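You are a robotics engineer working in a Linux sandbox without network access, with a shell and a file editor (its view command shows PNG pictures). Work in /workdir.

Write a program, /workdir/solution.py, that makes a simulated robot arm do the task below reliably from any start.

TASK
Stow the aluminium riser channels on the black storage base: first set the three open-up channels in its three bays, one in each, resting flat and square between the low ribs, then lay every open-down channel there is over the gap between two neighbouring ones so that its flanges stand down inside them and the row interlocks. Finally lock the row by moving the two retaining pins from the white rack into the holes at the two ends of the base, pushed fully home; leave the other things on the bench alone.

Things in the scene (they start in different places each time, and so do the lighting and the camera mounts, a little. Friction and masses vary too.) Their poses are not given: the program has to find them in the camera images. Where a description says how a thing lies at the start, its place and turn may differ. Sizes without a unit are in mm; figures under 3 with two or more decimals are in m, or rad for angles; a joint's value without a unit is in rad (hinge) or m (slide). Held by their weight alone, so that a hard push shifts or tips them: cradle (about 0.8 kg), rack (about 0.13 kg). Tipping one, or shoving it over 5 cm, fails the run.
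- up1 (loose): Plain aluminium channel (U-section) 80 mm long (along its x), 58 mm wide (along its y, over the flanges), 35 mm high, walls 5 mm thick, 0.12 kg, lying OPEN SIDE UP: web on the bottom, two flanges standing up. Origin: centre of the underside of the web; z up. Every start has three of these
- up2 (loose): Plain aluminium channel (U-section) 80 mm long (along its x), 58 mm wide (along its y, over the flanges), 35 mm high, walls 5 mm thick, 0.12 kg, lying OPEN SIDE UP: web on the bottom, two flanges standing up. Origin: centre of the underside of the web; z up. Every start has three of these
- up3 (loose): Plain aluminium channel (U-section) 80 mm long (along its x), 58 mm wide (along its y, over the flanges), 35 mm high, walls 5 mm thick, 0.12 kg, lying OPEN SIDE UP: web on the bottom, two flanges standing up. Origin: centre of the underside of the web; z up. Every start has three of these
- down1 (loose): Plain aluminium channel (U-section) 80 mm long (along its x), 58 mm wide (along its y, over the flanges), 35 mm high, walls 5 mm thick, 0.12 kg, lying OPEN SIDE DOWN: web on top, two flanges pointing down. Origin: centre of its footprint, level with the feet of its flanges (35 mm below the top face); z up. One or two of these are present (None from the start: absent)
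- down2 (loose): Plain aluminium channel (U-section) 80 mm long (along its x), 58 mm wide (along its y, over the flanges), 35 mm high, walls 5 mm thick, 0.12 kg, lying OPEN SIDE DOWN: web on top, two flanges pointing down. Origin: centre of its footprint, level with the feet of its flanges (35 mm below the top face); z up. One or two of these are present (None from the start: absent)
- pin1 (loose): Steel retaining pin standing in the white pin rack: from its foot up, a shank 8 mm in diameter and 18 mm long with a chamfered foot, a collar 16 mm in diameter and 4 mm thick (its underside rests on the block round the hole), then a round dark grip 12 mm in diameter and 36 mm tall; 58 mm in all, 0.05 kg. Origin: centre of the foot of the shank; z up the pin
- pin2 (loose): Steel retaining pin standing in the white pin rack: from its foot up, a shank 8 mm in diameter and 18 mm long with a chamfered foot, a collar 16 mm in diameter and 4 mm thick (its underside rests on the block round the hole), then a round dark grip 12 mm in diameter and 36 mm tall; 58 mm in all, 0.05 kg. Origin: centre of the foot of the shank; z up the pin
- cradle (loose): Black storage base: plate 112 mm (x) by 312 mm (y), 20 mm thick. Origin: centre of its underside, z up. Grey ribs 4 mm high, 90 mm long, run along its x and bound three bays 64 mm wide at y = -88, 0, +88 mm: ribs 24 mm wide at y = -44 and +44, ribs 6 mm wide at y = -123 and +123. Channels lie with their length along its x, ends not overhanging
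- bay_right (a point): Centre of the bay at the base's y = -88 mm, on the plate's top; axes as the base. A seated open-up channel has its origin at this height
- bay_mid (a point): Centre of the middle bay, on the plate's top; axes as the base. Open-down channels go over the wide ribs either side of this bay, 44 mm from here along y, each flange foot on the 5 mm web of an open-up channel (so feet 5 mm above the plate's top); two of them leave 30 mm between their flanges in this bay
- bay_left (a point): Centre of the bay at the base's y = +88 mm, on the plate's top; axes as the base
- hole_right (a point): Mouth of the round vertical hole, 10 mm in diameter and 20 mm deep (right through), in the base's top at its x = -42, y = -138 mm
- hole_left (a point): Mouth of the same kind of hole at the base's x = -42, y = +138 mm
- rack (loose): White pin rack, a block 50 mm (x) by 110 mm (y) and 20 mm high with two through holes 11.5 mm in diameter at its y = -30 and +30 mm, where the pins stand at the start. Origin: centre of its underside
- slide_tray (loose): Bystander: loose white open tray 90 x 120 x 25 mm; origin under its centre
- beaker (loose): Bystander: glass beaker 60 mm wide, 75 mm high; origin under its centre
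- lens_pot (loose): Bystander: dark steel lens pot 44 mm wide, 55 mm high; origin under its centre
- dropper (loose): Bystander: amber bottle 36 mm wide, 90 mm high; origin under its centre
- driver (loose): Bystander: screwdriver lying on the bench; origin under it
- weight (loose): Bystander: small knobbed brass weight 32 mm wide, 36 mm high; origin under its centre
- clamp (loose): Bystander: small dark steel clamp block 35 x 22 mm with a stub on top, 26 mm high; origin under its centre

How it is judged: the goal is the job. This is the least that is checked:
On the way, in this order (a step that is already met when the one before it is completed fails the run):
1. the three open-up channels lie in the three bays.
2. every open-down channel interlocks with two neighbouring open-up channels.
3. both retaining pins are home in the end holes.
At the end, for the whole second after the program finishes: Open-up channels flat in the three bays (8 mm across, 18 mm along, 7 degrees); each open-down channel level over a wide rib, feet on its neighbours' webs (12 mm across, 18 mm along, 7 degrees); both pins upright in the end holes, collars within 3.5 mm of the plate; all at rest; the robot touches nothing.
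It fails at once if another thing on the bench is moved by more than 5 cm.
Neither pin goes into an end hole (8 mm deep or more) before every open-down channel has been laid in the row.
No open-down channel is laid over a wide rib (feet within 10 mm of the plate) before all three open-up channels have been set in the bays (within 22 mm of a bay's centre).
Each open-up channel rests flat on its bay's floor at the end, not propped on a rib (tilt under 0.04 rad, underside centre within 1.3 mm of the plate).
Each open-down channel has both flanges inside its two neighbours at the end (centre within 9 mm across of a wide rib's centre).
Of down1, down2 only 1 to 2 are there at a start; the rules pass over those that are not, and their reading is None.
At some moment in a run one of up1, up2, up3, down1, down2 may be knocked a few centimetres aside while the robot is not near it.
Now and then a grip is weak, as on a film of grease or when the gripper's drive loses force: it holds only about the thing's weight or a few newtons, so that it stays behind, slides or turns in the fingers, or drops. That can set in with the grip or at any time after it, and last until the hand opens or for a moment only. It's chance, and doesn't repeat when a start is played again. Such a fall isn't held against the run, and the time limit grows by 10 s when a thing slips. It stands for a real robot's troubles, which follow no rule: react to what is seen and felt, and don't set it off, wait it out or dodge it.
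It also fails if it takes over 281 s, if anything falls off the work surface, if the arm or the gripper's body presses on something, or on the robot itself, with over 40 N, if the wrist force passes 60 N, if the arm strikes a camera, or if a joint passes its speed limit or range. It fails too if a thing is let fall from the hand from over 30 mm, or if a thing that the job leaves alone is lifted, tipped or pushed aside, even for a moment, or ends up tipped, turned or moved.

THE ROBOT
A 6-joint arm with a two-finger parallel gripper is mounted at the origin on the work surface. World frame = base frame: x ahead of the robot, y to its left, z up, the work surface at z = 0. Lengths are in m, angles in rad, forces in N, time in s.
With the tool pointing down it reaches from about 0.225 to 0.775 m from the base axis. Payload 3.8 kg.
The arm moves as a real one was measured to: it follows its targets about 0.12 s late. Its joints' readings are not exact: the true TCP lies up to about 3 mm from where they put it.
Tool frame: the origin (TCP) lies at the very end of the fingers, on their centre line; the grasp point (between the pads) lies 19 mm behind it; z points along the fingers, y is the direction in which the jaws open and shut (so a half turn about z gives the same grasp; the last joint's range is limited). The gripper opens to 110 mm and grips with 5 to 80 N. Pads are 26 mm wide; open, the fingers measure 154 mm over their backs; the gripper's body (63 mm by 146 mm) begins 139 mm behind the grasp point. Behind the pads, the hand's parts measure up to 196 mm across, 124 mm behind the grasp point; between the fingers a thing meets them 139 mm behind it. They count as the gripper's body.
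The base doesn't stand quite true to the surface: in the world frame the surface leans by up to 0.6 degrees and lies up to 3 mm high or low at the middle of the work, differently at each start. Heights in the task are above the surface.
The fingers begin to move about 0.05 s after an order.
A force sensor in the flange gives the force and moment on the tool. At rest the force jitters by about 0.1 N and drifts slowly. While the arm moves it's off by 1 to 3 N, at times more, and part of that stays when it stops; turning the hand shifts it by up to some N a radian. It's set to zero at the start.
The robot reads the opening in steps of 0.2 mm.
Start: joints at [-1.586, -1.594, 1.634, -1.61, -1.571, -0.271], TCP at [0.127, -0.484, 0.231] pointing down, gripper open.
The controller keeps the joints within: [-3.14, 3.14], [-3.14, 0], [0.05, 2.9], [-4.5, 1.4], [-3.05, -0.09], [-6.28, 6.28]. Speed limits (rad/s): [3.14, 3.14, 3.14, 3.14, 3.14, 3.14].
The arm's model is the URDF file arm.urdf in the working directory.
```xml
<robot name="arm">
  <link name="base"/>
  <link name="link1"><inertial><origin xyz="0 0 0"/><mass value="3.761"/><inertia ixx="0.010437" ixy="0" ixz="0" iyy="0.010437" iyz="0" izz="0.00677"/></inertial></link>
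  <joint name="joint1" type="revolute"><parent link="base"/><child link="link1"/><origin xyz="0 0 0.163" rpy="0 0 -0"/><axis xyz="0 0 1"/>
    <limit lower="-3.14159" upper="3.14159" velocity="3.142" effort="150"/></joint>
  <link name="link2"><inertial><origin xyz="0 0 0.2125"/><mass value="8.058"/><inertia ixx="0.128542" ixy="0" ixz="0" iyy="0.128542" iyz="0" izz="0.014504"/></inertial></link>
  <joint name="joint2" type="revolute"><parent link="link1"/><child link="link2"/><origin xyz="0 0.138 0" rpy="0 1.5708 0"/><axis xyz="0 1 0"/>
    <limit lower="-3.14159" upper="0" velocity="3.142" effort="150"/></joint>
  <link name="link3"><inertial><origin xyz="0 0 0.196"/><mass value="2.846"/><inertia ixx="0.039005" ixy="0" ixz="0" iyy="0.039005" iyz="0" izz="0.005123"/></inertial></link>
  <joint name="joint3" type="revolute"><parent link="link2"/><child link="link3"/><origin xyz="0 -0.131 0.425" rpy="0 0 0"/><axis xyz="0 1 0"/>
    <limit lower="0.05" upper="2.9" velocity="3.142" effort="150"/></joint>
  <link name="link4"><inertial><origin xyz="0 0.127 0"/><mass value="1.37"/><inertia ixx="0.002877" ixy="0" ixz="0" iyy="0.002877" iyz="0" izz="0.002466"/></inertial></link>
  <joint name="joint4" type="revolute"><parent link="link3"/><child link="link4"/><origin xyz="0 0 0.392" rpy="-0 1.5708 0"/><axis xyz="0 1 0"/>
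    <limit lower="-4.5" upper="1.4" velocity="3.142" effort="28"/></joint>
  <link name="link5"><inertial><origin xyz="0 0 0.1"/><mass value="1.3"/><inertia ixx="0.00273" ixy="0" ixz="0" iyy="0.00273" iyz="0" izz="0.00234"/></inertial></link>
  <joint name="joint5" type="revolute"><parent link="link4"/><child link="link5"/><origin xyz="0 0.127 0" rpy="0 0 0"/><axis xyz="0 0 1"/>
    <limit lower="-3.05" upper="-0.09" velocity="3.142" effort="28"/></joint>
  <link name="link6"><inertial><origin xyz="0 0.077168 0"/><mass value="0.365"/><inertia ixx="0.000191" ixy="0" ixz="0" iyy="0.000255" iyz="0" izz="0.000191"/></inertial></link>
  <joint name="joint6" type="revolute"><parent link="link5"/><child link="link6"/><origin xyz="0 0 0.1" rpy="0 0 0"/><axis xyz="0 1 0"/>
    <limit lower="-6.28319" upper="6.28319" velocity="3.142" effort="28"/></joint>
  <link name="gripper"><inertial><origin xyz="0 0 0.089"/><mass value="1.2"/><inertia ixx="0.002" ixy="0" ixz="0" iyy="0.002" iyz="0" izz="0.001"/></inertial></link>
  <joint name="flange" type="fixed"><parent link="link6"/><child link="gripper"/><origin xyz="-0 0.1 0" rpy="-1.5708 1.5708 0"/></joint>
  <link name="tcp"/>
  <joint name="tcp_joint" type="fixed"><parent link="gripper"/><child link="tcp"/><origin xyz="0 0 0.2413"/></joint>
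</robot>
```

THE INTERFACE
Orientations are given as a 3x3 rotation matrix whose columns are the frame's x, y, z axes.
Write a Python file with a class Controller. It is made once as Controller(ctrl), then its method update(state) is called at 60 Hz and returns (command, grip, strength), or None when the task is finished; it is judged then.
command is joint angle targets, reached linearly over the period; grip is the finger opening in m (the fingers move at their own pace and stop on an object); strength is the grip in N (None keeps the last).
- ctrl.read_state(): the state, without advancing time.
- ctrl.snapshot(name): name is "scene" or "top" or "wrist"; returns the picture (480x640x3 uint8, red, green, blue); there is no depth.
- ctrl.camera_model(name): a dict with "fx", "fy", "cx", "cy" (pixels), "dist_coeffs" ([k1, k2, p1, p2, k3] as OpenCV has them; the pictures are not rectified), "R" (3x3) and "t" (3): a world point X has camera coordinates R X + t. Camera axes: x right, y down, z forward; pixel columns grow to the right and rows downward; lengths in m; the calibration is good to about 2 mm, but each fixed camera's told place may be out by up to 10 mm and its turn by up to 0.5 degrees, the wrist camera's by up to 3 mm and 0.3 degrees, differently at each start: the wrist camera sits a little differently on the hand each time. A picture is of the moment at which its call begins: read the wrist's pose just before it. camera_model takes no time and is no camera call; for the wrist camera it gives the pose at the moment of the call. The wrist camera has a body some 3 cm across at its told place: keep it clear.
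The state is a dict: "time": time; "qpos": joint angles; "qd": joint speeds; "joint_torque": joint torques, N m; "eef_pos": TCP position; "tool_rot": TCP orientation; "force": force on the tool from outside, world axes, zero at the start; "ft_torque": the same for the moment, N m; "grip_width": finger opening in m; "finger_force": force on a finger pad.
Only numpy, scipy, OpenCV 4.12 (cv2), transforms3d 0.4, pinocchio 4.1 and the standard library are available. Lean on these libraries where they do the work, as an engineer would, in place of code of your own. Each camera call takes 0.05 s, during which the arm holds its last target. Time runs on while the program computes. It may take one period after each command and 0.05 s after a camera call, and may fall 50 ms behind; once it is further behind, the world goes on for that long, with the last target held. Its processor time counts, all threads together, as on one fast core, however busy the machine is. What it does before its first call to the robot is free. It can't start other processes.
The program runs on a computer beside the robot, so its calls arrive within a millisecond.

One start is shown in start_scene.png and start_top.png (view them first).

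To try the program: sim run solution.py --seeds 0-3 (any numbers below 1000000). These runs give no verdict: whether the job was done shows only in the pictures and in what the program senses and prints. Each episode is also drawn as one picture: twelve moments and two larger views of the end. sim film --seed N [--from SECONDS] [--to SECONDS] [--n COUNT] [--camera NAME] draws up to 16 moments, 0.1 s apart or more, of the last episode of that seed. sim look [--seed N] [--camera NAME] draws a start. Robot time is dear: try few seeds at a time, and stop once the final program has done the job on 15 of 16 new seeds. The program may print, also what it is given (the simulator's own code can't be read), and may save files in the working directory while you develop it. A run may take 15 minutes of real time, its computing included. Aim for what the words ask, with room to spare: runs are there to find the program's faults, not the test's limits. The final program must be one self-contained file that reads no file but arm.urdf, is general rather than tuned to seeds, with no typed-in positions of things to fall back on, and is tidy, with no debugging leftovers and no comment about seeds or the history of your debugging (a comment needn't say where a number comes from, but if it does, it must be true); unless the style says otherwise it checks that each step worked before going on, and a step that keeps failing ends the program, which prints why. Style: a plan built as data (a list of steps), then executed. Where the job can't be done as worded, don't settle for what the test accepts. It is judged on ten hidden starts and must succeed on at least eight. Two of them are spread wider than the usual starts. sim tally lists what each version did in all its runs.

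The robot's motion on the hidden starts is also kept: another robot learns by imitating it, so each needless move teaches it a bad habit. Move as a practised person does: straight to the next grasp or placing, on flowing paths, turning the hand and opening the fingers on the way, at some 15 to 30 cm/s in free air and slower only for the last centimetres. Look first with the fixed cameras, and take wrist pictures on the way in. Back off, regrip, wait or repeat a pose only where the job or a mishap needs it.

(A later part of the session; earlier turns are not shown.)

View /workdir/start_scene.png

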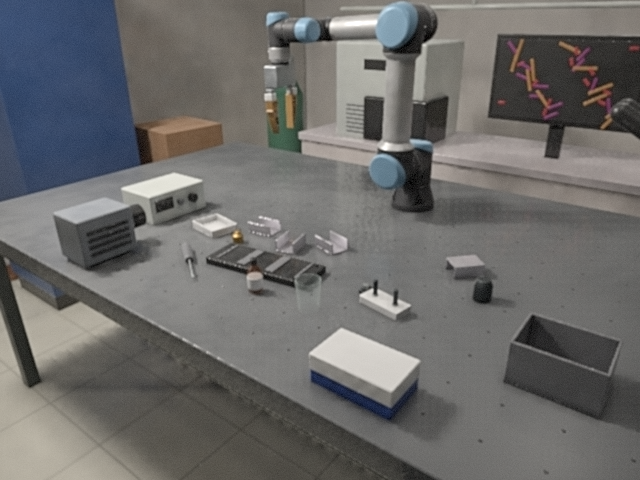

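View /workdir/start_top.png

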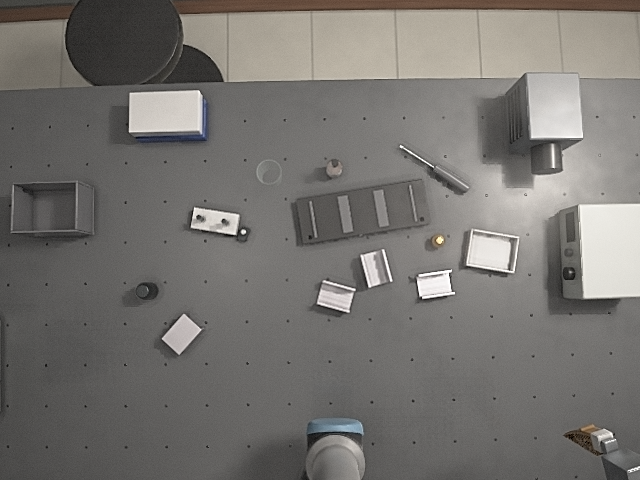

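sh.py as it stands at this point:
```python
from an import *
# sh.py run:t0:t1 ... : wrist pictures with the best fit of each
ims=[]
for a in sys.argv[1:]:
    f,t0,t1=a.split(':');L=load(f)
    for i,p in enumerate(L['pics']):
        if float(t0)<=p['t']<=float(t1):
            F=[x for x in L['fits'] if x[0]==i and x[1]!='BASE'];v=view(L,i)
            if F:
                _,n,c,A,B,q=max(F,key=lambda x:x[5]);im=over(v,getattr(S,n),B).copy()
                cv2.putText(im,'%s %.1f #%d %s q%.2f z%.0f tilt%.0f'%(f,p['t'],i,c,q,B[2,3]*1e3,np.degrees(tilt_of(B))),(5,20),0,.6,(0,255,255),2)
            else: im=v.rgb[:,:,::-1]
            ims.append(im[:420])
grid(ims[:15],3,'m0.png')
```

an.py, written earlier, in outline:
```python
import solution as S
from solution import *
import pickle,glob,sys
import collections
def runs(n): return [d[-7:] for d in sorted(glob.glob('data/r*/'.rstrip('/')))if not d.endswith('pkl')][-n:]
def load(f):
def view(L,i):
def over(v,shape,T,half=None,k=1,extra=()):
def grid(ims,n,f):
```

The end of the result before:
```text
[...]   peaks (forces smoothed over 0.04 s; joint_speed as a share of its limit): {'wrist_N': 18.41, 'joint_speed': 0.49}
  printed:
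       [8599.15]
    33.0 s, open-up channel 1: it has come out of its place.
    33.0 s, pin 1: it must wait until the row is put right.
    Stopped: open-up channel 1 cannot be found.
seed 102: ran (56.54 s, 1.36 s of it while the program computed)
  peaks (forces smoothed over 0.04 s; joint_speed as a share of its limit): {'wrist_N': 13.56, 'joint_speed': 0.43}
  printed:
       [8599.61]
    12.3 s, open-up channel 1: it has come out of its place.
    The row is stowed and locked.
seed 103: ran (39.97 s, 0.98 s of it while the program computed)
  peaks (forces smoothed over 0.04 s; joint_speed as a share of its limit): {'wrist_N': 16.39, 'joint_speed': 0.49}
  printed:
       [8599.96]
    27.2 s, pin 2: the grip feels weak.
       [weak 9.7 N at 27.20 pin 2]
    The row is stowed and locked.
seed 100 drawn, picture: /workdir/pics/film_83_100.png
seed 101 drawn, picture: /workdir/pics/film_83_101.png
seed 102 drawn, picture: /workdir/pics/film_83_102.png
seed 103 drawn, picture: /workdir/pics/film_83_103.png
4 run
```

```bash
cd /workdir && python sh.py 8599.15:29:51; python an.py 8599.15 29 60 | cut -c1-150 | grep -v discount| head -70
```

View /workdir/m0.png

```text
30.0 pic33 INTERLOCKED check_row [640.8 -63.7  25.3] yaw 1.63 tilt [-0.6 -0.1] d=[0. 0. 0.] q=0.00
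30.0 pic33 OPEN_UP check_row [637.1  68.3  20.5] yaw 1.63 tilt [-0.6 -0.1] d=[ 0. -0. -0.] q=0.00
30.0 pic33 OPEN_UP check_row [639.6 -19.7  20.4] yaw 1.63 tilt [-0.6 -0.1] d=[0. 0. 0.] q=0.00
30.0 pic33 OPEN_UP check_row [ 642.1 -107.7   20.3] yaw 1.63 tilt [-0.6 -0.1] d=[0. 0. 0.] q=0.00
30.0 feel z-floor=4.9
30.5 pic34 BASE see_base [639.5 -16.3  -1.4] yaw 2.52 tilt [-0.8  0. ] d=[ 0.4 -0.  -0.6] q=0.46
30.5 pic34 INTERLOCKED check_row [641.8 -60.7  23.7] yaw 2.52 tilt [-0.8  0. ] d=[ 0.7 -0.4 -0. ] q=0.59
30.5 pic34 OPEN_UP check_row [634.9  71.8  18.6] yaw 2.52 tilt [-0.8  0. ] d=[-0.4  0.2 -0. ] q=0.41
30.5 pic34 OPEN_UP check_row [639.3 -11.8  18.6] yaw 2.52 tilt [-0.8  0. ] d=[ 0.3  4.5 -0. ] q=0.19
30.5 pic34 OPEN_UP check_row [ 643.1 -103.9   18.7] yaw 2.52 tilt [-0.8  0. ] d=[-0.   0.4  0. ] q=0.48
30.5 pic34 INTERLOCKED confirm [636.9  28.   21.9] yaw 2.41 tilt [-1.5 -0.6] d=[-0.3  0.3 -1.7] q=0.87
30.5 STEP pin 1 -> left hole
32.1 pic35 RACK see_pin [505.2 364.5  -1.6] yaw 176.85 tilt [ 0. -0.] d=[-0.2 -1.7  2.6] q=0.97
32.1 pic35 PIN_IN_RACK View.find [506.4 393.8  -2.2] yaw 176.85 tilt [-0. -0.] d=[-0.1 -0.4  0. ] q=0.51
32.4 pic36 RACK see_pin [505.4 365.1  -2.2] yaw 177.00 tilt [-0. -0.] d=[-0.3  0.9  2. ] q=0.92
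32.4 pic36 PIN_IN_RACK View.find [506.6 394.3  -2.2] yaw 177.00 tilt [-0. -0.] d=[-0.1  0.1  0. ] q=0.77
33.0 pic37 INTERLOCKED check_row [636.7 -63.2  24.7] yaw 1.53 tilt [-0.6 -0.1] d=[-4.5  0.6 -0. ] q=0.72
33.0 pic37 INTERLOCKED check_row [636.   25.1  24.9] yaw 1.53 tilt [-0.6 -0.1] d=[-2.8  0.9  0. ] q=0.85
33.0 pic37 OPEN_UP check_row [634.3  69.   19.9] yaw 1.53 tilt [-0.6 -0.1] d=[-3.4  0.8  0. ] q=0.77
33.0 pic37 OPEN_UP check_row [638.1 -19.7  19.8] yaw 1.53 tilt [-0.6 -0.1] d=[-2.   0.1 -0. ] q=0.33
33.0 pic37 OPEN_UP check_row [ 641.6 -109.9   19.7] yaw 1.53 tilt [-0.6 -0.1] d=[-0.8 -2.2  0. ] q=0.33
33.2 STEP open-down channel 2 -> free place
35.6 pic38 INTERLOCKED see_channel [639.5 -60.8  23.3] yaw -0.81 tilt [-0.9 -0.4] d=[-1.6 -0.4 -0.4] q=0.90
35.9 pic39 INTERLOCKED see_channel [639.4 -61.7  23.4] yaw -0.52 tilt [-1.  -0.2] d=[-0.1 -1.   0.1] q=0.87
37.4 pic40 INTERLOCKED check_row [638.8  24.3  24.9] yaw 1.53 tilt [-0.6 -0.1] d=[ 0. -0.  0.] q=0.00
37.4 pic40 OPEN_UP check_row [634.6  68.7  19.9] yaw 1.53 tilt [-0.6 -0.1] d=[-3.1  0.6  0. ] q=0.60
37.4 pic40 OPEN_UP check_row [640.  -19.7  19.8] yaw 1.53 tilt [-0.6 -0.1] d=[-0.  0.  0.] q=0.00
40.4 pic41 INTERLOCKED check_row [636.7  24.5  24.9] yaw 1.53 tilt [-0.6 -0.1] d=[-2.1  0.3 -0. ] q=0.62
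40.4 pic41 OPEN_UP check_row [635.1  68.9  19.9] yaw 1.53 tilt [-0.6 -0.1] d=[-2.5  0.7 -0. ] q=0.44
40.4 pic41 OPEN_UP check_row [638.1 -18.6  19.8] yaw 1.53 tilt [-0.6 -0.1] d=[-1.9  1.1 -0. ] q=0.38
40.4 feel z-floor=5.3
40.6 STEP open-up channel 1 -> right bay
42.2 pic42 BASE see_base [638.8 -16.5  -0.9] yaw 2.64 tilt [-0.8 -0. ] d=[-0.7 -0.1  0.5] q=0.74
42.2 pic42 OPEN_UP View.match.<genexpr> [ 630.9 -106.3   20.3] yaw 2.49 tilt [-0.8 -2.4] d=[-0.2 -0.  -0.6] q=0.54
42.2 pic42 OPEN_UP View.match.<genexpr> [630.2 -90.4  21.4] yaw 2.56 tilt [2.1 0.7] d=[-0.9 -0.2  0.5] q=0.42
42.2 pic42 OPEN_UP View.match.<genexpr> [ 630.9 -106.8   20. ] yaw 2.47 tilt [-0.8 -1.5] d=[-0.2 -0.5 21.1] q=0.53
42.2 pic42 OPEN_UP View.match.<genexpr> [630.1 -87.2  20.8] yaw 2.04 tilt [1.8 0.1] d=[-1. -3. 22.] q=0.40
42.2 pic42 OPEN_UP View.match.<genexpr> [644.  -11.9  -2.2] yaw 2.49 tilt [-1.4 -0.9] d=[ 4.9 -1.7 -1.1] q=0.12
42.2 pic42 OPEN_UP View.match.<genexpr> [ 631.5 -120.5   19.6] yaw 2.37 tilt [ 1.4 -2.8] d=[ 0.4 -2.2 20.7] q=0.44
42.2 pic42 OPEN_UP View.match.<genexpr> [ 632.  -120.9   30.7] yaw 3.64 tilt [-1.6 36.5] d=[-1.3 -0.3 -4.1] q=0.31
42.2 pic42 OPEN_UP View.match.<genexpr> [ 631.3 -116.5   20.9] yaw 2.40 tilt [-1.7 23.5] d=[ 0.2 -9.6  9.6] q=0.41
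42.2 pic42 OPEN_UP View.match.<genexpr> [ 633.  -117.5   13.5] yaw 2.36 tilt [-5.  34.5] d=[ 1.9 -5.3  1.9] q=0.31
42.2 pic42 OPEN_UP View.match.<genexpr> [629.9 -93.9  32.9] yaw 3.73 tilt [13.9  1.1] d=[-0.8  0.5 -1.3] q=0.40
42.2 pic42 OPEN_UP View.match.<genexpr> [ 631.1 -111.    20.6] yaw 2.51 tilt [ 2.  -2.3] d=[-0.  -0.7 11.7] q=0.56
42.2 pic42 OPEN_UP View.match.<genexpr> [ 631.5 -119.8   23.3] yaw 2.46 tilt [ 0.4 17.3] d=[  0.4   3.6 -10. ] q=0.50
42.2 pic42 OPEN_UP View.match.<genexpr> [ 630.9 -106.7   23.1] yaw 1.95 tilt [-8.5 -2.3] d=[ -3.4   3.5 -10.3] q=0.48
42.2 pic42 OPEN_UP View.match.<genexpr> [ 630.9 -106.5   20.5] yaw 2.49 tilt [-0.8 -2.1] d=[ -0.2   1.8 -13.4] q=0.53
42.2 pic42 OPEN_UP View.match.<genexpr> [629.9 -91.4  33.9] yaw 1.53 tilt [-17.   -4.5] d=[-1.1  2.9  0.3] q=0.41
42.2 pic42 OPEN_UP View.match.<genexpr> [630.1 -87.2  21. ] yaw 2.03 tilt [ 1.6 -0. ] d=[-1.  -1.  12.1] q=0.40
42.2 pic42 OPEN_UP View.match.<genexpr> [630.1 -90.6  23.7] yaw 3.04 tilt [5.4 0.3] d=[ -1.    1.7 -10.2] q=0.45
42.2 pic42 OPEN_UP View.match.<genexpr> [630.4 -98.1  21.1] yaw 2.07 tilt [  3.1 -33.5] d=[-0.7  5.3 11.2] q=0.34
42.2 pic42 OPEN_UP View.match.<genexpr> [ 630.8 -104.4   20.2] yaw 2.50 tilt [-0.7 -5.5] d=[-1.1 -4.4 13.2] q=0.50
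42.2 pic42 OPEN_UP View.match.<genexpr> [ 630.8 -106.9   22.8] yaw 2.68 tilt [ 5.6 -1.3] d=[  3.    1.3 -10.6] q=0.46
42.2 pic42 OPEN_UP View.match.<genexpr> [631.2 -92.5  30.7] yaw -1.34 tilt [ -2.1 -29.6] d=[ 0.1 -3.6 -1.3] q=0.26
42.2 pic42 OPEN_UP View.match.<genexpr> [630.6 -97.9  24.1] yaw 2.50 tilt [  1.7 -17.8] d=[-0.5 -2.5 -9.5] q=0.35
42.2 pic42 OPEN_UP View.match.<genexpr> [630.9 -98.4  29.1] yaw 2.36 tilt [  3.  -34.5] d=[-2.2 -1.2 -5. ] q=0.32
42.2 pic42 OPEN_UP View.match.<genexpr> [629.7 -82.5  23.6] yaw 2.60 tilt [  2.8 -35.7] d=[-1.4  6.5 13.4] q=0.43
42.2 pic42 OPEN_UP View.match.<genexpr> [630.5 -99.1  22.2] yaw 2.16 tilt [ 0.1 16.3] d=[ -0.5   4.5 -10.8] q=0.40
42.2 pic42 OPEN_UP View.match.<genexpr> [640.  -16.3  56.5] yaw 4.81 tilt [  2.5 -29.9] d=[ 2.7 -0.5  3.5] q=0.10
42.2 pic42 OPEN_UP View.match.<genexpr> [ 630.3 -112.7   55.1] yaw 1.36 tilt [-26.8  -2.9] d=[ 0.1 -0.5  1.4] q=0.40
42.2 pic42 OPEN_UP View.match.<genexpr> [ 630.3 -111.4   51.5] yaw 4.14 tilt [23.1 -2.4] d=[-0.   0.8 -2.5] q=0.39
42.2 pic42 OPEN_UP View.match.<genexpr> [629.3 -80.6  27.8] yaw 1.58 tilt [ -7.1 -17.7] d=[-1.7 -0.3 -6.3] q=0.39
42.2 pic42 OPEN_UP View.match.<genexpr> [ 632.5 -118.6   11.6] yaw 178.30 tilt [-2.1 35.4] d=[-1.7  3.4  1. ] q=0.28
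42.2 pic42 OPEN_UP View.match.<genexpr> [634.3 -86.1   9.3] yaw 3.74 tilt [19.1  1.1] d=[-0.9  0.2  0.2] q=0.24
42.2 pic42 OPEN_UP View.match.<genexpr> [630.2 -87.3  22.7] yaw 1.42 tilt [-7.9 -0.3] d=[ 3.2 -1.1 13.5] q=0.39
42.2 pic42 OPEN_UP View.match.<genexpr> [ 630.2 -113.6   55.6] yaw 176.29 tilt [-28.9  -2.6] d=[-0.  -2.5  2.1] q=0.17
42.2 pic42 OPEN_UP View.match.<genexpr> [ 630.  -120.5   32. ] yaw 176.35 tilt [ 2.6 35.3] d=[ 0.9  0.9 -2.9] q=0.28
42.2 pic42 OPEN_UP View.match.<genexpr> [ 634.2 -125.2   51.3] yaw 2.90 tilt [-0.2 37.1] d=[-0.9 -0.9 -3.8] q=0.27
42.2 pic42 OPEN_UP View.match.<genexpr> [ 630.9 -106.8   21.6] yaw 2.14 tilt [-6.9 -1.8] d=[ 3.6 -2.6 12.2] q=0.46
42.2 pic42 OPEN_UP View.match.<genexpr> [ 632.4 -134.7   29. ] yaw 2.30 tilt [ 0.2 34.3] d=[ 1.3  2.4 -4.3] q=0.50
```

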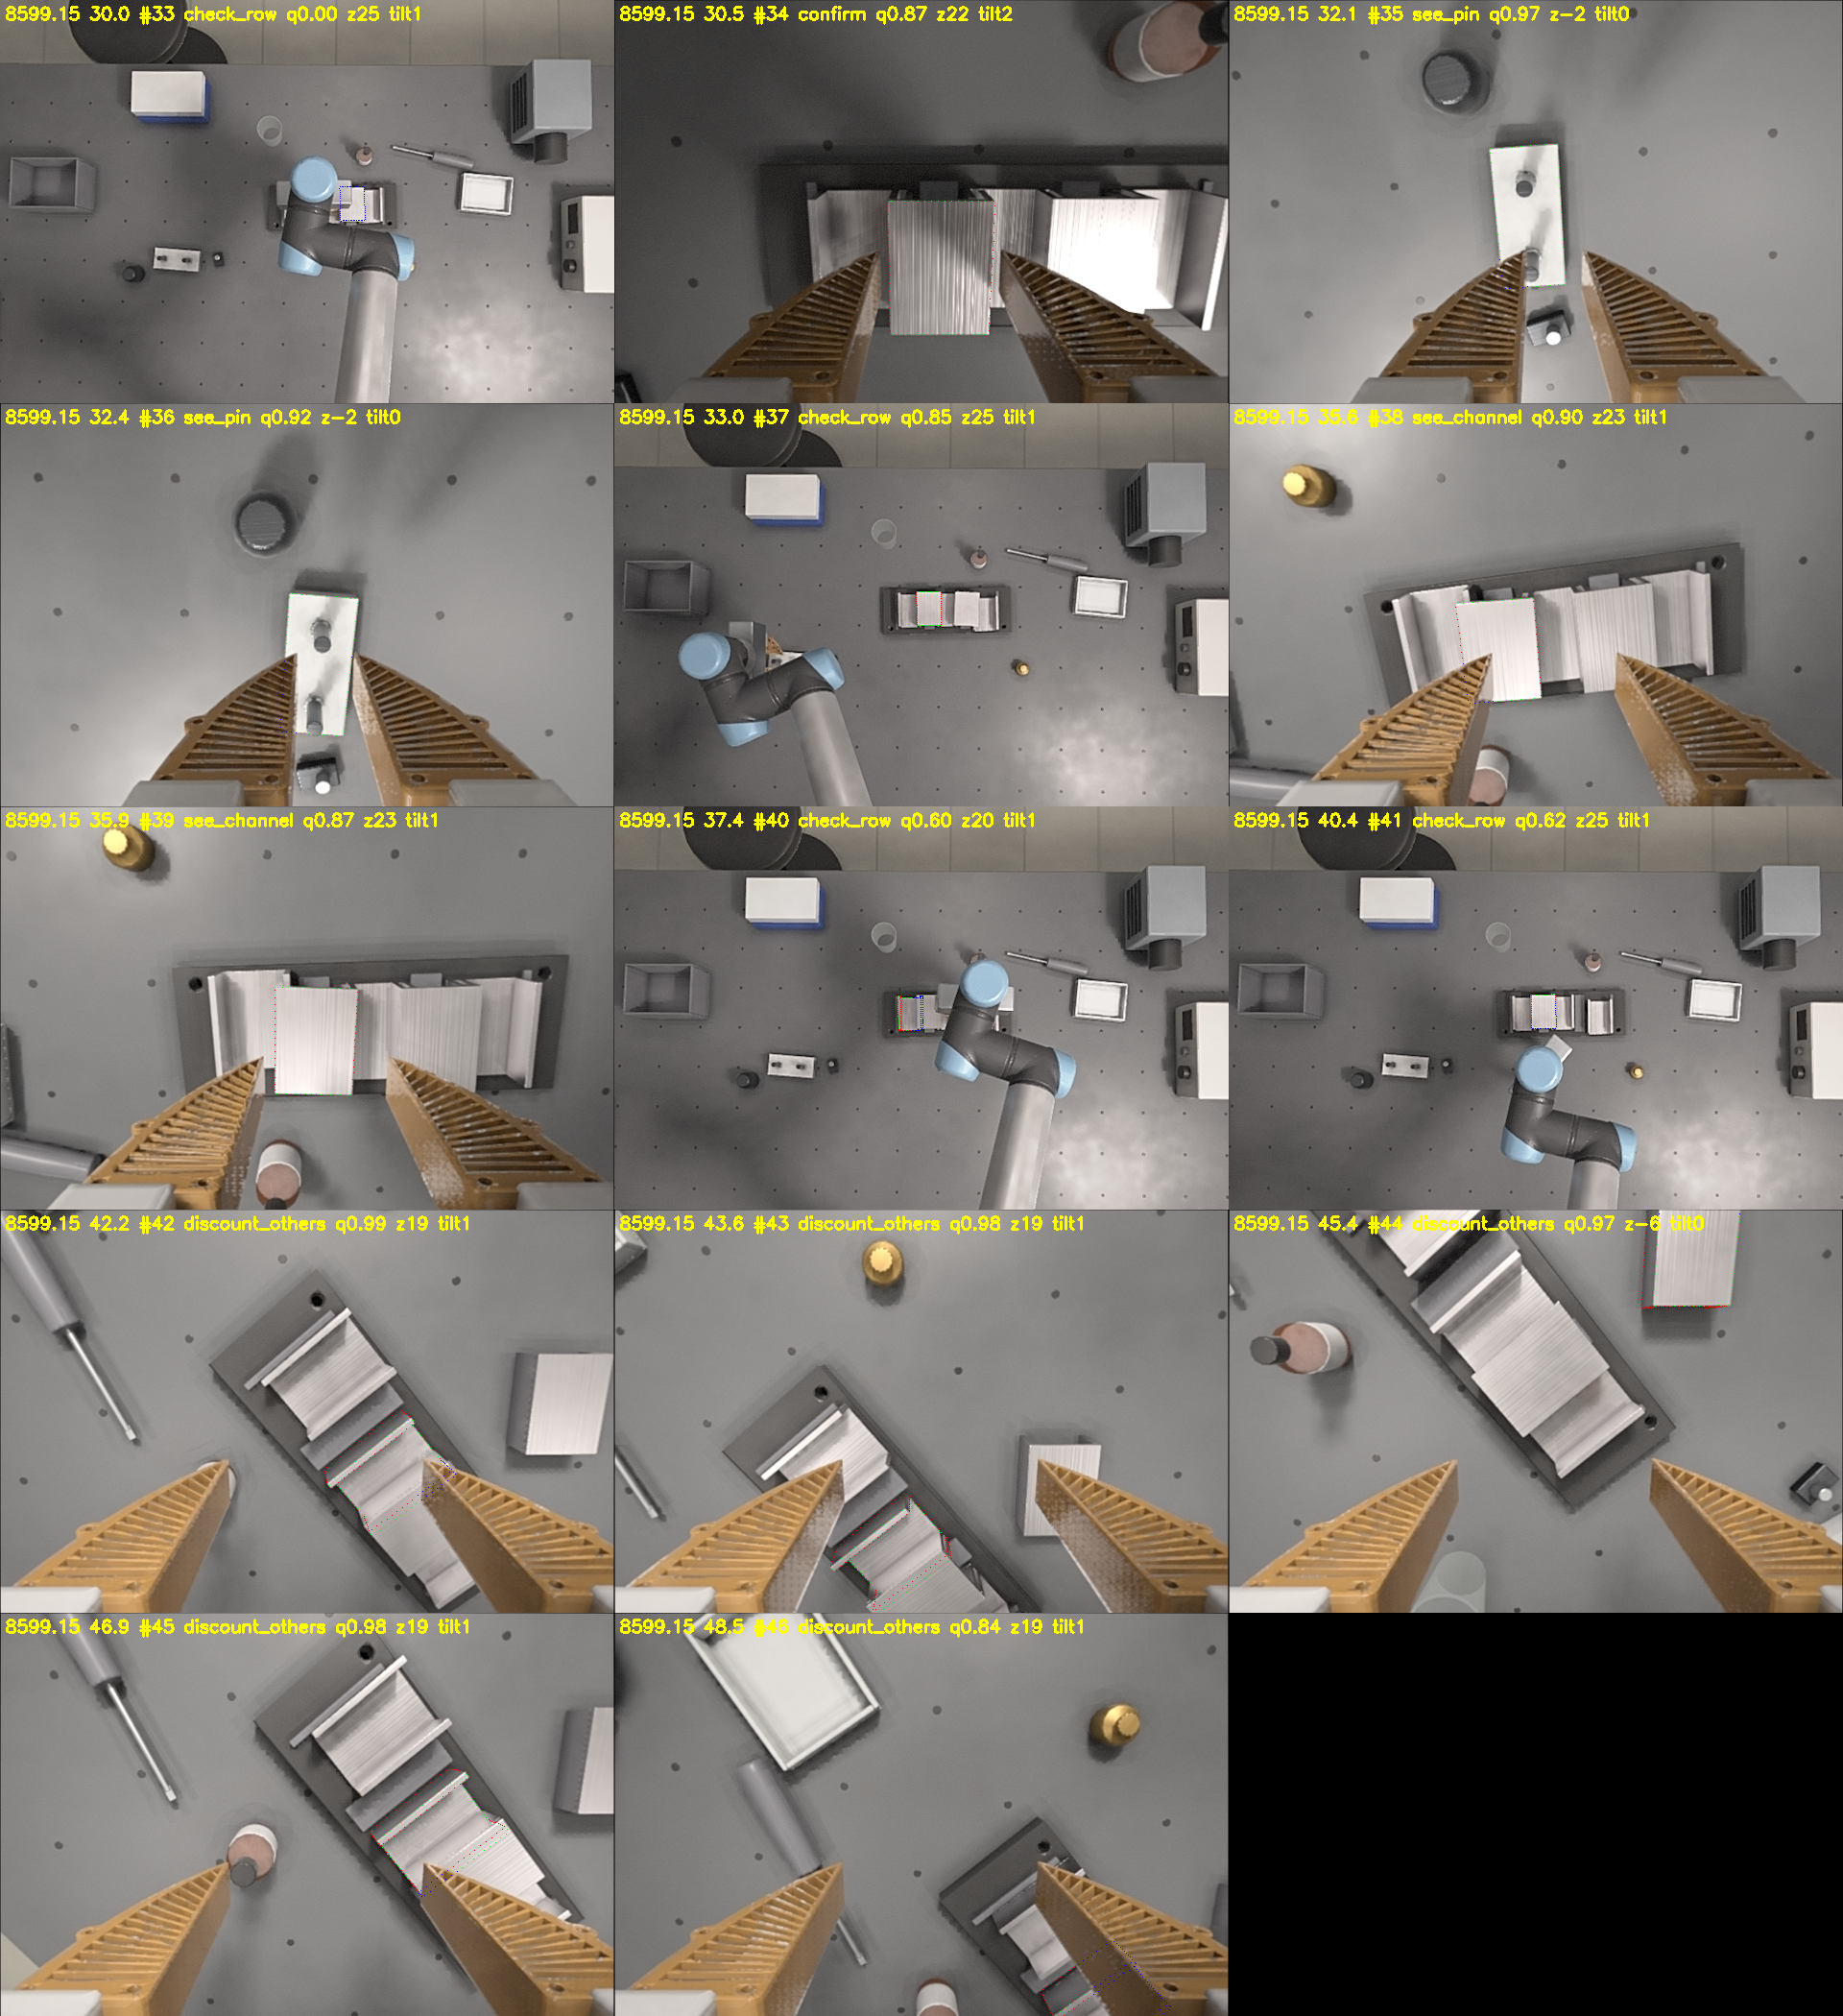

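```bash
cd /workdir && cat > t17.py <<'E'
from an import *
import time
ims=[]
for f in runs(60):
    L=load(f)
    for i,p in enumerate(L['pics']):
        F=[x for x in L['fits'] if x[0]==i]
        M=[x for x in F if x[1] in('OPEN_UP','OPEN_DOWN') and 'match' in x[2]]
        D=[x for x in F if 'discount' in x[2]]
        if not M or not D: continue
        n=M[0][1];shape=getattr(S,n);v=view(L,i);_,_,_,A,B,q=max(M,key=lambda x:x[5])
        others=[x[3] for x in D if x[1].startswith('OPEN')];base=D[0][3]
        t=time.time()
        fam=[turned(pose((*B[:2,3],base[2,3]+z)),range(0,180,6)) for z in (0,.022)]
        found=sorted((g for G in fam for g in v.search(shape,G,.08,.002)),key=lambda g:-g[0])
        fits=[v.fit(shape,T,FREE,enough=.8) for _,T in found if not any(apart(T,o)<.03 for o in others)]
        T,q2=best_of(fits[:6]);sec=max([x for U,x in fits if apart(U,T)>.004 or abs(U[2,3]-T[2,3])>.005],default=0)
        print(f,i,n,'old %.2f'%q,B[:3,3]*1e3,'tilt %.0f'%np.degrees(tilt_of(B)),'| new %.2f'%q2,T[:3,3]*1e3,'tilt %.0f second %.2f  %.2fs'%(np.degrees(tilt_of(T)),sec,time.time()-t))
E
python t17.py; python an.py 8599.61 11 32 | grep -E "STEP|feel|see_channel|confirm" | cut -c1-140
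```

```text
6263.76 41 OPEN_UP old 0.59 [688.3 -75.5  19.5] tilt 1 | new 0.94 [688.4 -75.2  19. ] tilt 2 second 0.55  0.06s
6263.76 42 OPEN_UP old 0.38 [ 629.3 -116.7   58.5] tilt 34 | new 0.59 [667.7 -88.9  22.6] tilt 2 second 0.58  0.05s
6263.76 43 OPEN_UP old 0.29 [705.4  37.5  14.3] tilt 1 | new 0.54 [704.8  37.2  13.2] tilt 2 second 0.43  0.05s
6263.76 44 OPEN_UP old 0.81 [688.7 -76.5  18.5] tilt 2 | new 0.77 [687.6 -80.7  14.9] tilt 5 second 0.49  0.05s
6263.76 80 OPEN_UP old 0.92 [669.4 -74.1  20. ] tilt 4 | new 0.96 [669.5 -73.8  20.3] tilt 5 second 0.75  0.07s
6263.82 38 OPEN_UP old 0.84 [ 607.8 -126.4   20.3] tilt 1 | new 0.95 [ 607.8 -126.4   20.2] tilt 1 second 0.51  0.06s
6263.89 24 OPEN_UP old 0.92 [659.6  -6.5  22.2] tilt 1 | new 0.94 [659.6  -6.2  22.2] tilt 2 second 0.45  0.05s
6263.89 50 OPEN_UP old 0.73 [606.8 -87.9  21.4] tilt 1 | new 0.96 [606.8 -88.8  21.8] tilt 1 second 0.61  0.06s
6685.59 52 OPEN_UP old 0.82 [648.6 -27.9  20.3] tilt 5 | new 0.95 [648.5 -29.   20.2] tilt 3 second 0.49  0.07s
6685.73 50 OPEN_UP old 0.79 [665.9  17.6  17.3] tilt 1 | new 0.94 [665.7  17.7  18.1] tilt 1 second 0.71  0.06s
7829.72 45 OPEN_UP old 0.80 [648.8 -29.3  20.2] tilt 2 | new 0.96 [648.8 -29.5  20.6] tilt 2 second 0.49  0.07s
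8599.15 42 OPEN_UP old 0.56 [ 631.1 -111.    20.6] tilt 3 | new 0.96 [ 631.  -108.6   20.2] tilt 1 second 0.67  0.07s
8599.15 43 OPEN_UP old 0.38 [610.3 -90.1  31.9] tilt 37 | new 0.85 [ 631.  -106.7   19.5] tilt 2 second 0.59  0.06s
13.5 feel z-floor=5.3
14.0 pic12 OPEN_UP confirm [713.9 101.7  16.9] yaw -2.31 tilt [-0.2 -0.8] d=[ 0.6  0.1 -0. ] q=0.92
14.0 STEP open-up channel 1 -> right bay
15.2 STEP open-up channel 1 -> right bay
16.0 pic14 OPEN_UP see_channel [715.5 -71.8  17.5] yaw 177.62 tilt [ 0.2 -1.1] d=[-0.4 -1.8 -2.3] q=0.90
16.4 pic15 OPEN_UP see_channel [715.5 -72.   17.6] yaw 177.74 tilt [ 0.4 -1. ] d=[-0.   0.2  0.1] q=0.88
19.5 feel z-floor=7.1
20.1 pic20 OPEN_UP confirm [704.  -74.5  15.5] yaw -2.18 tilt [-0.  -0.9] d=[ 1.1 -0.  -0.4] q=0.92
20.1 STEP open-up channel 2 -> middle bay
21.5 pic21 OPEN_UP see_channel [527.2 180.1  -2.3] yaw 32.53 tilt [ 0. -0.] d=[ 0.5  1.2 -0.9] q=0.95
21.5 pic21 OPEN_UP see_channel.<genexpr> [527.2 180.1  -2.3] yaw 32.54 tilt [ 0. -0.] d=[ 0.5  1.1 -0.9] q=0.95
21.5 pic21 OPEN_UP see_channel.<genexpr> [517.6 198.9  -1.6] yaw -154.78 tilt [0. 0.] d=[-0.2  0.  -0.2] q=0.23
21.5 pic21 OPEN_UP see_channel.<genexpr> [555.7 135.   -2.9] yaw 32.45 tilt [0. 0.] d=[ 1.4  1.7 -1.5] q=0.30
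21.8 pic22 OPEN_UP see_channel [527.5 181.1  -3.2] yaw 32.48 tilt [-0. -0.] d=[ 0.8  0.8 -0.9] q=0.95
25.2 feel z-floor=4.8
25.7 pic27 OPEN_UP confirm [708.3  14.   15.8] yaw -2.18 tilt [-0.2 -1. ] d=[ 0.2  0.5 -0.7] q=0.92
25.7 STEP open-down channel 2 -> right gap
27.6 pic28 OPEN_DOWN see_channel [ 538.9 -381.8   -4.3] yaw 147.80 tilt [ 0. -0.] d=[-1.3  0.5 -2.1] q=0.94
27.6 pic28 OPEN_DOWN see_channel.<genexpr> [ 538.9 -381.8   -4.3] yaw 147.81 tilt [ 0. -0.] d=[-1.3  0.5 -2.1] q=0.94
27.6 pic28 OPEN_DOWN see_channel.<genexpr> [ 523.7 -385.1   -2.8] yaw -122.04 tilt [-0. -0.] d=[ 0.7 -0.2 -0.5] q=0.48
27.6 pic28 OPEN_DOWN see_channel.<genexpr> [ 535.5 -366.2   -2.4] yaw -122.46 tilt [-0. -0.] d=[-1.1  0.9 -0.2] q=0.45
27.8 pic29 OPEN_DOWN see_channel [ 537.9 -382.5   -4.8] yaw 147.66 tilt [0. 0.] d=[ 0.5  1.2 -0.4] q=0.91
Traceback (most recent call last):
  File "/workdir/t17.py", line 18, in <module>
    print(f,i,n,'old %.2f'%q,B[:3,3]*1e3,'tilt %.0f'%np.degrees(tilt_of(B)),'| new %.2f'%q2,T[:3,3]*1e3,'tilt %.0f second %.2f  %.2fs'%(np.degrees(tilt_of(T)),sec,time.time()-t))
                                                                                            ~^^^^^^
TypeError: 'NoneType' object is not subscriptable
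```

```bash
cd /workdir && cat > t18.py <<'E'
from an import *
for f in runs(26):
    L=load(f)
    if len(L['pics'])<20: continue
    v=view(L,1);tb=Bench.find_one(Bench,v,'b',BASE,3,.45).pose if 0 else Bench(v).base.pose
    a=[];b=[];c=[]
    for i,n,cl,A,B,q in L['fits']:
        if i<len(L['pics']) and L['pics'][i]['tool'] is None and 'check_row' in cl and q>.6:
            a.append((inv(A)@B)[:2,3]*1e3);o=apply(inv(tb),B[:3,3]);b.append([o[0]*1e3,wrap(o[1],.044)*1e3])
    sup=sorted(round(r,2) for i,n,top,T,r in L['sup'] if top)[:3];supw=sorted(round(r,2) for i,n,top,T,r in L['sup'] if not top)[:3]
    print(f,len(a),'now: mean',np.mean(a,0),'max',np.abs(a).max(0),' vs survey: mean',np.mean(b,0),'max',np.abs(b).max(0),[float(x) for x in sup],[float(x) for x in supw])
E
python t18.py 2>&1 | sed 's/\([0-9]\.[0-9][0-9]\)[0-9]*/\1/g'
```

```text
6263.76 23 now: mean [2.8 1.6] max [4.9 2.3]  vs survey: mean [0.  0.8] max [1.4 1.2] [0.0, 0.0, 0.99] [0.03, 0.04, 0.72]
6263.82 23 now: mean [-1.1  0.1] max [2.8 1. ]  vs survey: mean [ 1.1 -0.2] max [1.5 0.8] [0.16, 0.98, 0.99] [0.96, 0.96, 0.97]
6263.88 20 now: mean [-0.5  0.9] max [2.6 1.6]  vs survey: mean [0.8 0.2] max [1.1 0.8] [0.99, 0.99, 0.99] [0.55, 0.6, 0.66]
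6263.89 26 now: mean [-1.5 -0.4] max [2.9 2.3]  vs survey: mean [ 1.  -0.7] max [1.5 1.6] [0.15, 0.99, 0.99] [0.06, 0.91, 0.92]
6685.46 19 now: mean [-3.9 -0.4] max [6.5 2.9]  vs survey: mean [0.4 0.6] max [0.9 1.4] [0.94, 0.96, 0.96] [0.91, 0.93, 0.96]
6685.59 23 now: mean [-2.1 -1.1] max [5.1 3.4]  vs survey: mean [ 1.  -0.4] max [1.3 0.7] [0.09, 0.93, 0.97] [0.01, 0.86, 0.94]
6685.73 29 now: mean [-1.6 -0.1] max [4.4 1.2]  vs survey: mean [1.6 0.5] max [5.2 1.2] [0.19, 0.41, 0.93] [0.48, 0.57, 0.65]
6685.99 10 now: mean [-2.1 -2.2] max [5.7 4.7]  vs survey: mean [-0.  -0.8] max [3.2 3. ] [0.89, 0.99, 0.99] [0.0, 0.81, 0.82]
7589.23 11 now: mean [-0.7  0. ] max [2.4 0.5]  vs survey: mean [ 1.1 -0.3] max [1.4 0.7] [0.98, 0.99, 0.99] [0.96, 0.96, 0.97]
7589.42 10 now: mean [-1.8 -1.7] max [5.2 4.3]  vs survey: mean [-0.1 -0.9] max [2.5 3. ] [0.98, 0.99, 0.99] [0.73, 0.81, 0.91]
7589.57 16 now: mean [-2.1  0.9] max [3.5 1.5]  vs survey: mean [0.2 0.6] max [0.6 1.3] [0.95, 0.97, 0.97] [0.89, 0.96, 0.96]
7589.59 10 now: mean [-1.3  1.1] max [2.9 1.7]  vs survey: mean [1.6 0.9] max [2.3 1.4] [0.99, 0.99, 0.99] [0.64, 0.75, 0.87]
7829.30 33 now: mean [-2.3 -0.8] max [4.2 3.1]  vs survey: mean [2.3 1. ] max [3.8 1.7] [0.98, 0.98, 0.99] [0.75, 0.82, 0.89]
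7829.63 24 now: mean [-2.9  0.4] max [6.1 1.8]  vs survey: mean [1.2 0.5] max [2.6 1.7] [0.93, 0.98, 0.98] [0.76, 0.89, 0.96]
7829.72 37 now: mean [-2.2 -0.5] max [4.5 3.3]  vs survey: mean [0.4 0.4] max [1.4 3. ] [0.23, 0.91, 0.96] [0.86, 0.97, 0.97]
8599.15 16 now: mean [-2.   1.1] max [4.5 2. ]  vs survey: mean [0.3 0.6] max [1.5 1.1] [0.05, 0.99, 0.99] [0.95, 0.95, 0.97]
8599.61 25 now: mean [-2.  1.] max [3.1 1.9]  vs survey: mean [1.  0.5] max [2.  1.5] [0.96, 0.97, 0.98] [0.01, 0.85, 0.89]
8599.83 19 now: mean [ 0.1 -0.4] max [1.9 1.1]  vs survey: mean [ 1.  -0.3] max [1.7 0.7] [0.99, 0.99, 0.99] [0.52, 0.63, 0.67]
8599.96 20 now: mean [2.7 0.5] max [4.1 2.5]  vs survey: mean [ 0.1 -1.1] max [1.2 4.2] [0.99, 0.99, 0.99] [0.98, 0.98, 0.98]
```

```bash
cd /workdir && cat > t19.py <<'E'
from an import *
for f in runs(26):
    L=load(f)
    if len(L['pics'])<20: continue
    tb=Bench(view(L,1)).base.pose;o=[]
    for i,p in enumerate(L['pics']):
        if i>1 and p['tool'] is None:
            v=view(L,i);row=[(OPEN_UP if n=='OPEN_UP' else OPEN_DOWN,A) for k,n,c,A,B,q in L['fits'] if k==i]
            T,q=v.fit(BASE,tb,(.004,.004,0,0,0,.02),(3,2),row);d=inv(tb)@T
            o.append('%.2f:%.1f'%(q,1e3*(norm(d[:2,3])+.1*abs(d[1,0]))))
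    print(f,' '.join(o[:16]))
E
python t19.py
```

```text
6263.76 0.62:0.8 0.00:0.0 0.67:0.3 0.25:1.3 0.65:0.8 0.00:0.0 0.61:0.5 0.61:0.4 0.00:0.0 0.59:0.7 0.29:2.2 0.25:0.9 0.68:0.7 0.00:0.0 0.62:0.7 0.51:0.9
6263.82 0.76:0.1 0.27:0.3 0.69:0.1 0.00:0.0 0.64:0.2 0.00:0.0 0.59:1.3 0.44:1.0 0.63:1.7 0.62:1.3 0.66:1.1 0.59:1.6 0.63:1.2
6263.88 0.74:0.2 0.12:0.9 0.70:0.3 0.09:1.5 0.68:0.4 0.07:1.1 0.63:0.5 0.39:1.5 0.53:0.4 0.42:0.6 0.49:0.6 0.49:2.4
6263.89 0.71:0.2 0.54:0.4 0.67:0.1 0.03:2.4 0.67:0.1 0.00:0.0 0.04:2.2 0.64:0.3 0.00:0.0 0.67:0.3 0.57:0.9 0.00:0.0 0.60:0.3 0.62:0.3 0.00:0.0 0.63:0.2
6685.46 0.81:0.3 0.00:0.0 0.77:0.5 0.00:0.0 0.71:0.4 0.00:0.0 0.72:0.8 0.42:1.2 0.79:0.4 0.72:0.3 0.61:0.1 0.72:0.1
6685.59 0.75:0.2 0.00:0.0 0.71:0.3 0.14:0.9 0.70:0.6 0.53:0.2 0.60:0.9 0.62:0.5 0.55:0.5 0.51:0.5 0.67:0.8 0.78:0.8 0.78:0.7 0.68:0.5 0.54:0.6
6685.73 0.77:0.2 0.00:0.0 0.73:0.4 0.00:0.0 0.65:0.2 0.25:0.8 0.71:0.4 0.68:0.5 0.57:1.6 0.65:0.3 0.14:0.8 0.67:0.3 0.23:0.7 0.21:0.7 0.69:0.5 0.14:0.8
6685.99 0.74:0.4 0.00:0.0 0.67:0.5 0.00:0.0 0.66:0.8 0.33:0.8 0.64:0.8
7589.23 0.74:0.2 0.00:0.0 0.71:0.2 0.18:0.6 0.68:0.6 0.53:0.5 0.58:0.7
7589.42 0.73:0.4 0.00:0.0 0.67:0.6 0.00:0.0 0.64:1.1 0.40:1.2 0.64:0.4
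7589.57 0.80:0.3 0.00:0.0 0.77:0.5 0.00:0.0 0.70:0.6 0.00:0.0 0.73:0.8 0.41:1.0 0.78:0.2 0.61:0.1 0.82:0.2
7589.59 0.74:0.4 0.00:0.0 0.73:0.5 0.00:0.0 0.70:0.5 0.23:1.0 0.71:0.6
7829.30 0.74:0.4 0.00:0.0 0.73:0.6 0.00:0.0 0.70:0.5 0.24:0.9 0.72:0.5 0.32:0.5 0.72:0.7 0.66:0.6 0.75:0.8 0.70:0.6 0.72:0.5 0.69:0.5
7829.63 0.73:1.0 0.00:0.0 0.64:0.4 0.30:1.8 0.60:0.7 0.00:0.0 0.62:0.7 0.57:1.8 0.62:1.2 0.62:1.3 0.26:3.8 0.68:0.9 0.67:0.9 0.64:1.9
7829.72 0.75:0.2 0.00:0.0 0.72:0.3 0.15:0.8 0.68:0.5 0.53:0.2 0.57:0.6 0.51:0.9 0.65:0.6 0.49:0.6 0.51:0.2 0.65:0.6 0.75:0.6 0.79:0.4 0.67:0.5 0.53:0.3
8599.15 0.68:1.0 0.10:1.2 0.67:0.4 0.13:2.9 0.59:0.6 0.47:0.2 0.60:0.7 0.08:2.7 0.57:1.3 0.45:0.4 0.62:1.3
8599.61 0.78:0.2 0.64:0.8 0.64:0.9 0.72:0.8 0.02:0.7 0.65:0.6 0.26:0.9 0.59:0.6 0.00:0.0 0.50:0.3 0.57:0.6 0.48:0.5 0.50:3.7 0.49:2.9
8599.83 0.75:0.4 0.08:4.0 0.66:0.6 0.00:0.0 0.68:0.4 0.46:0.9 0.60:0.6 0.51:0.5 0.66:0.8 0.59:0.6 0.61:0.7
8599.96 0.71:0.2 0.24:1.9 0.71:0.1 0.74:1.0 0.64:0.5 0.51:0.8 0.65:1.4 0.33:0.4 0.61:0.9 0.59:0.8 0.61:0.7
```

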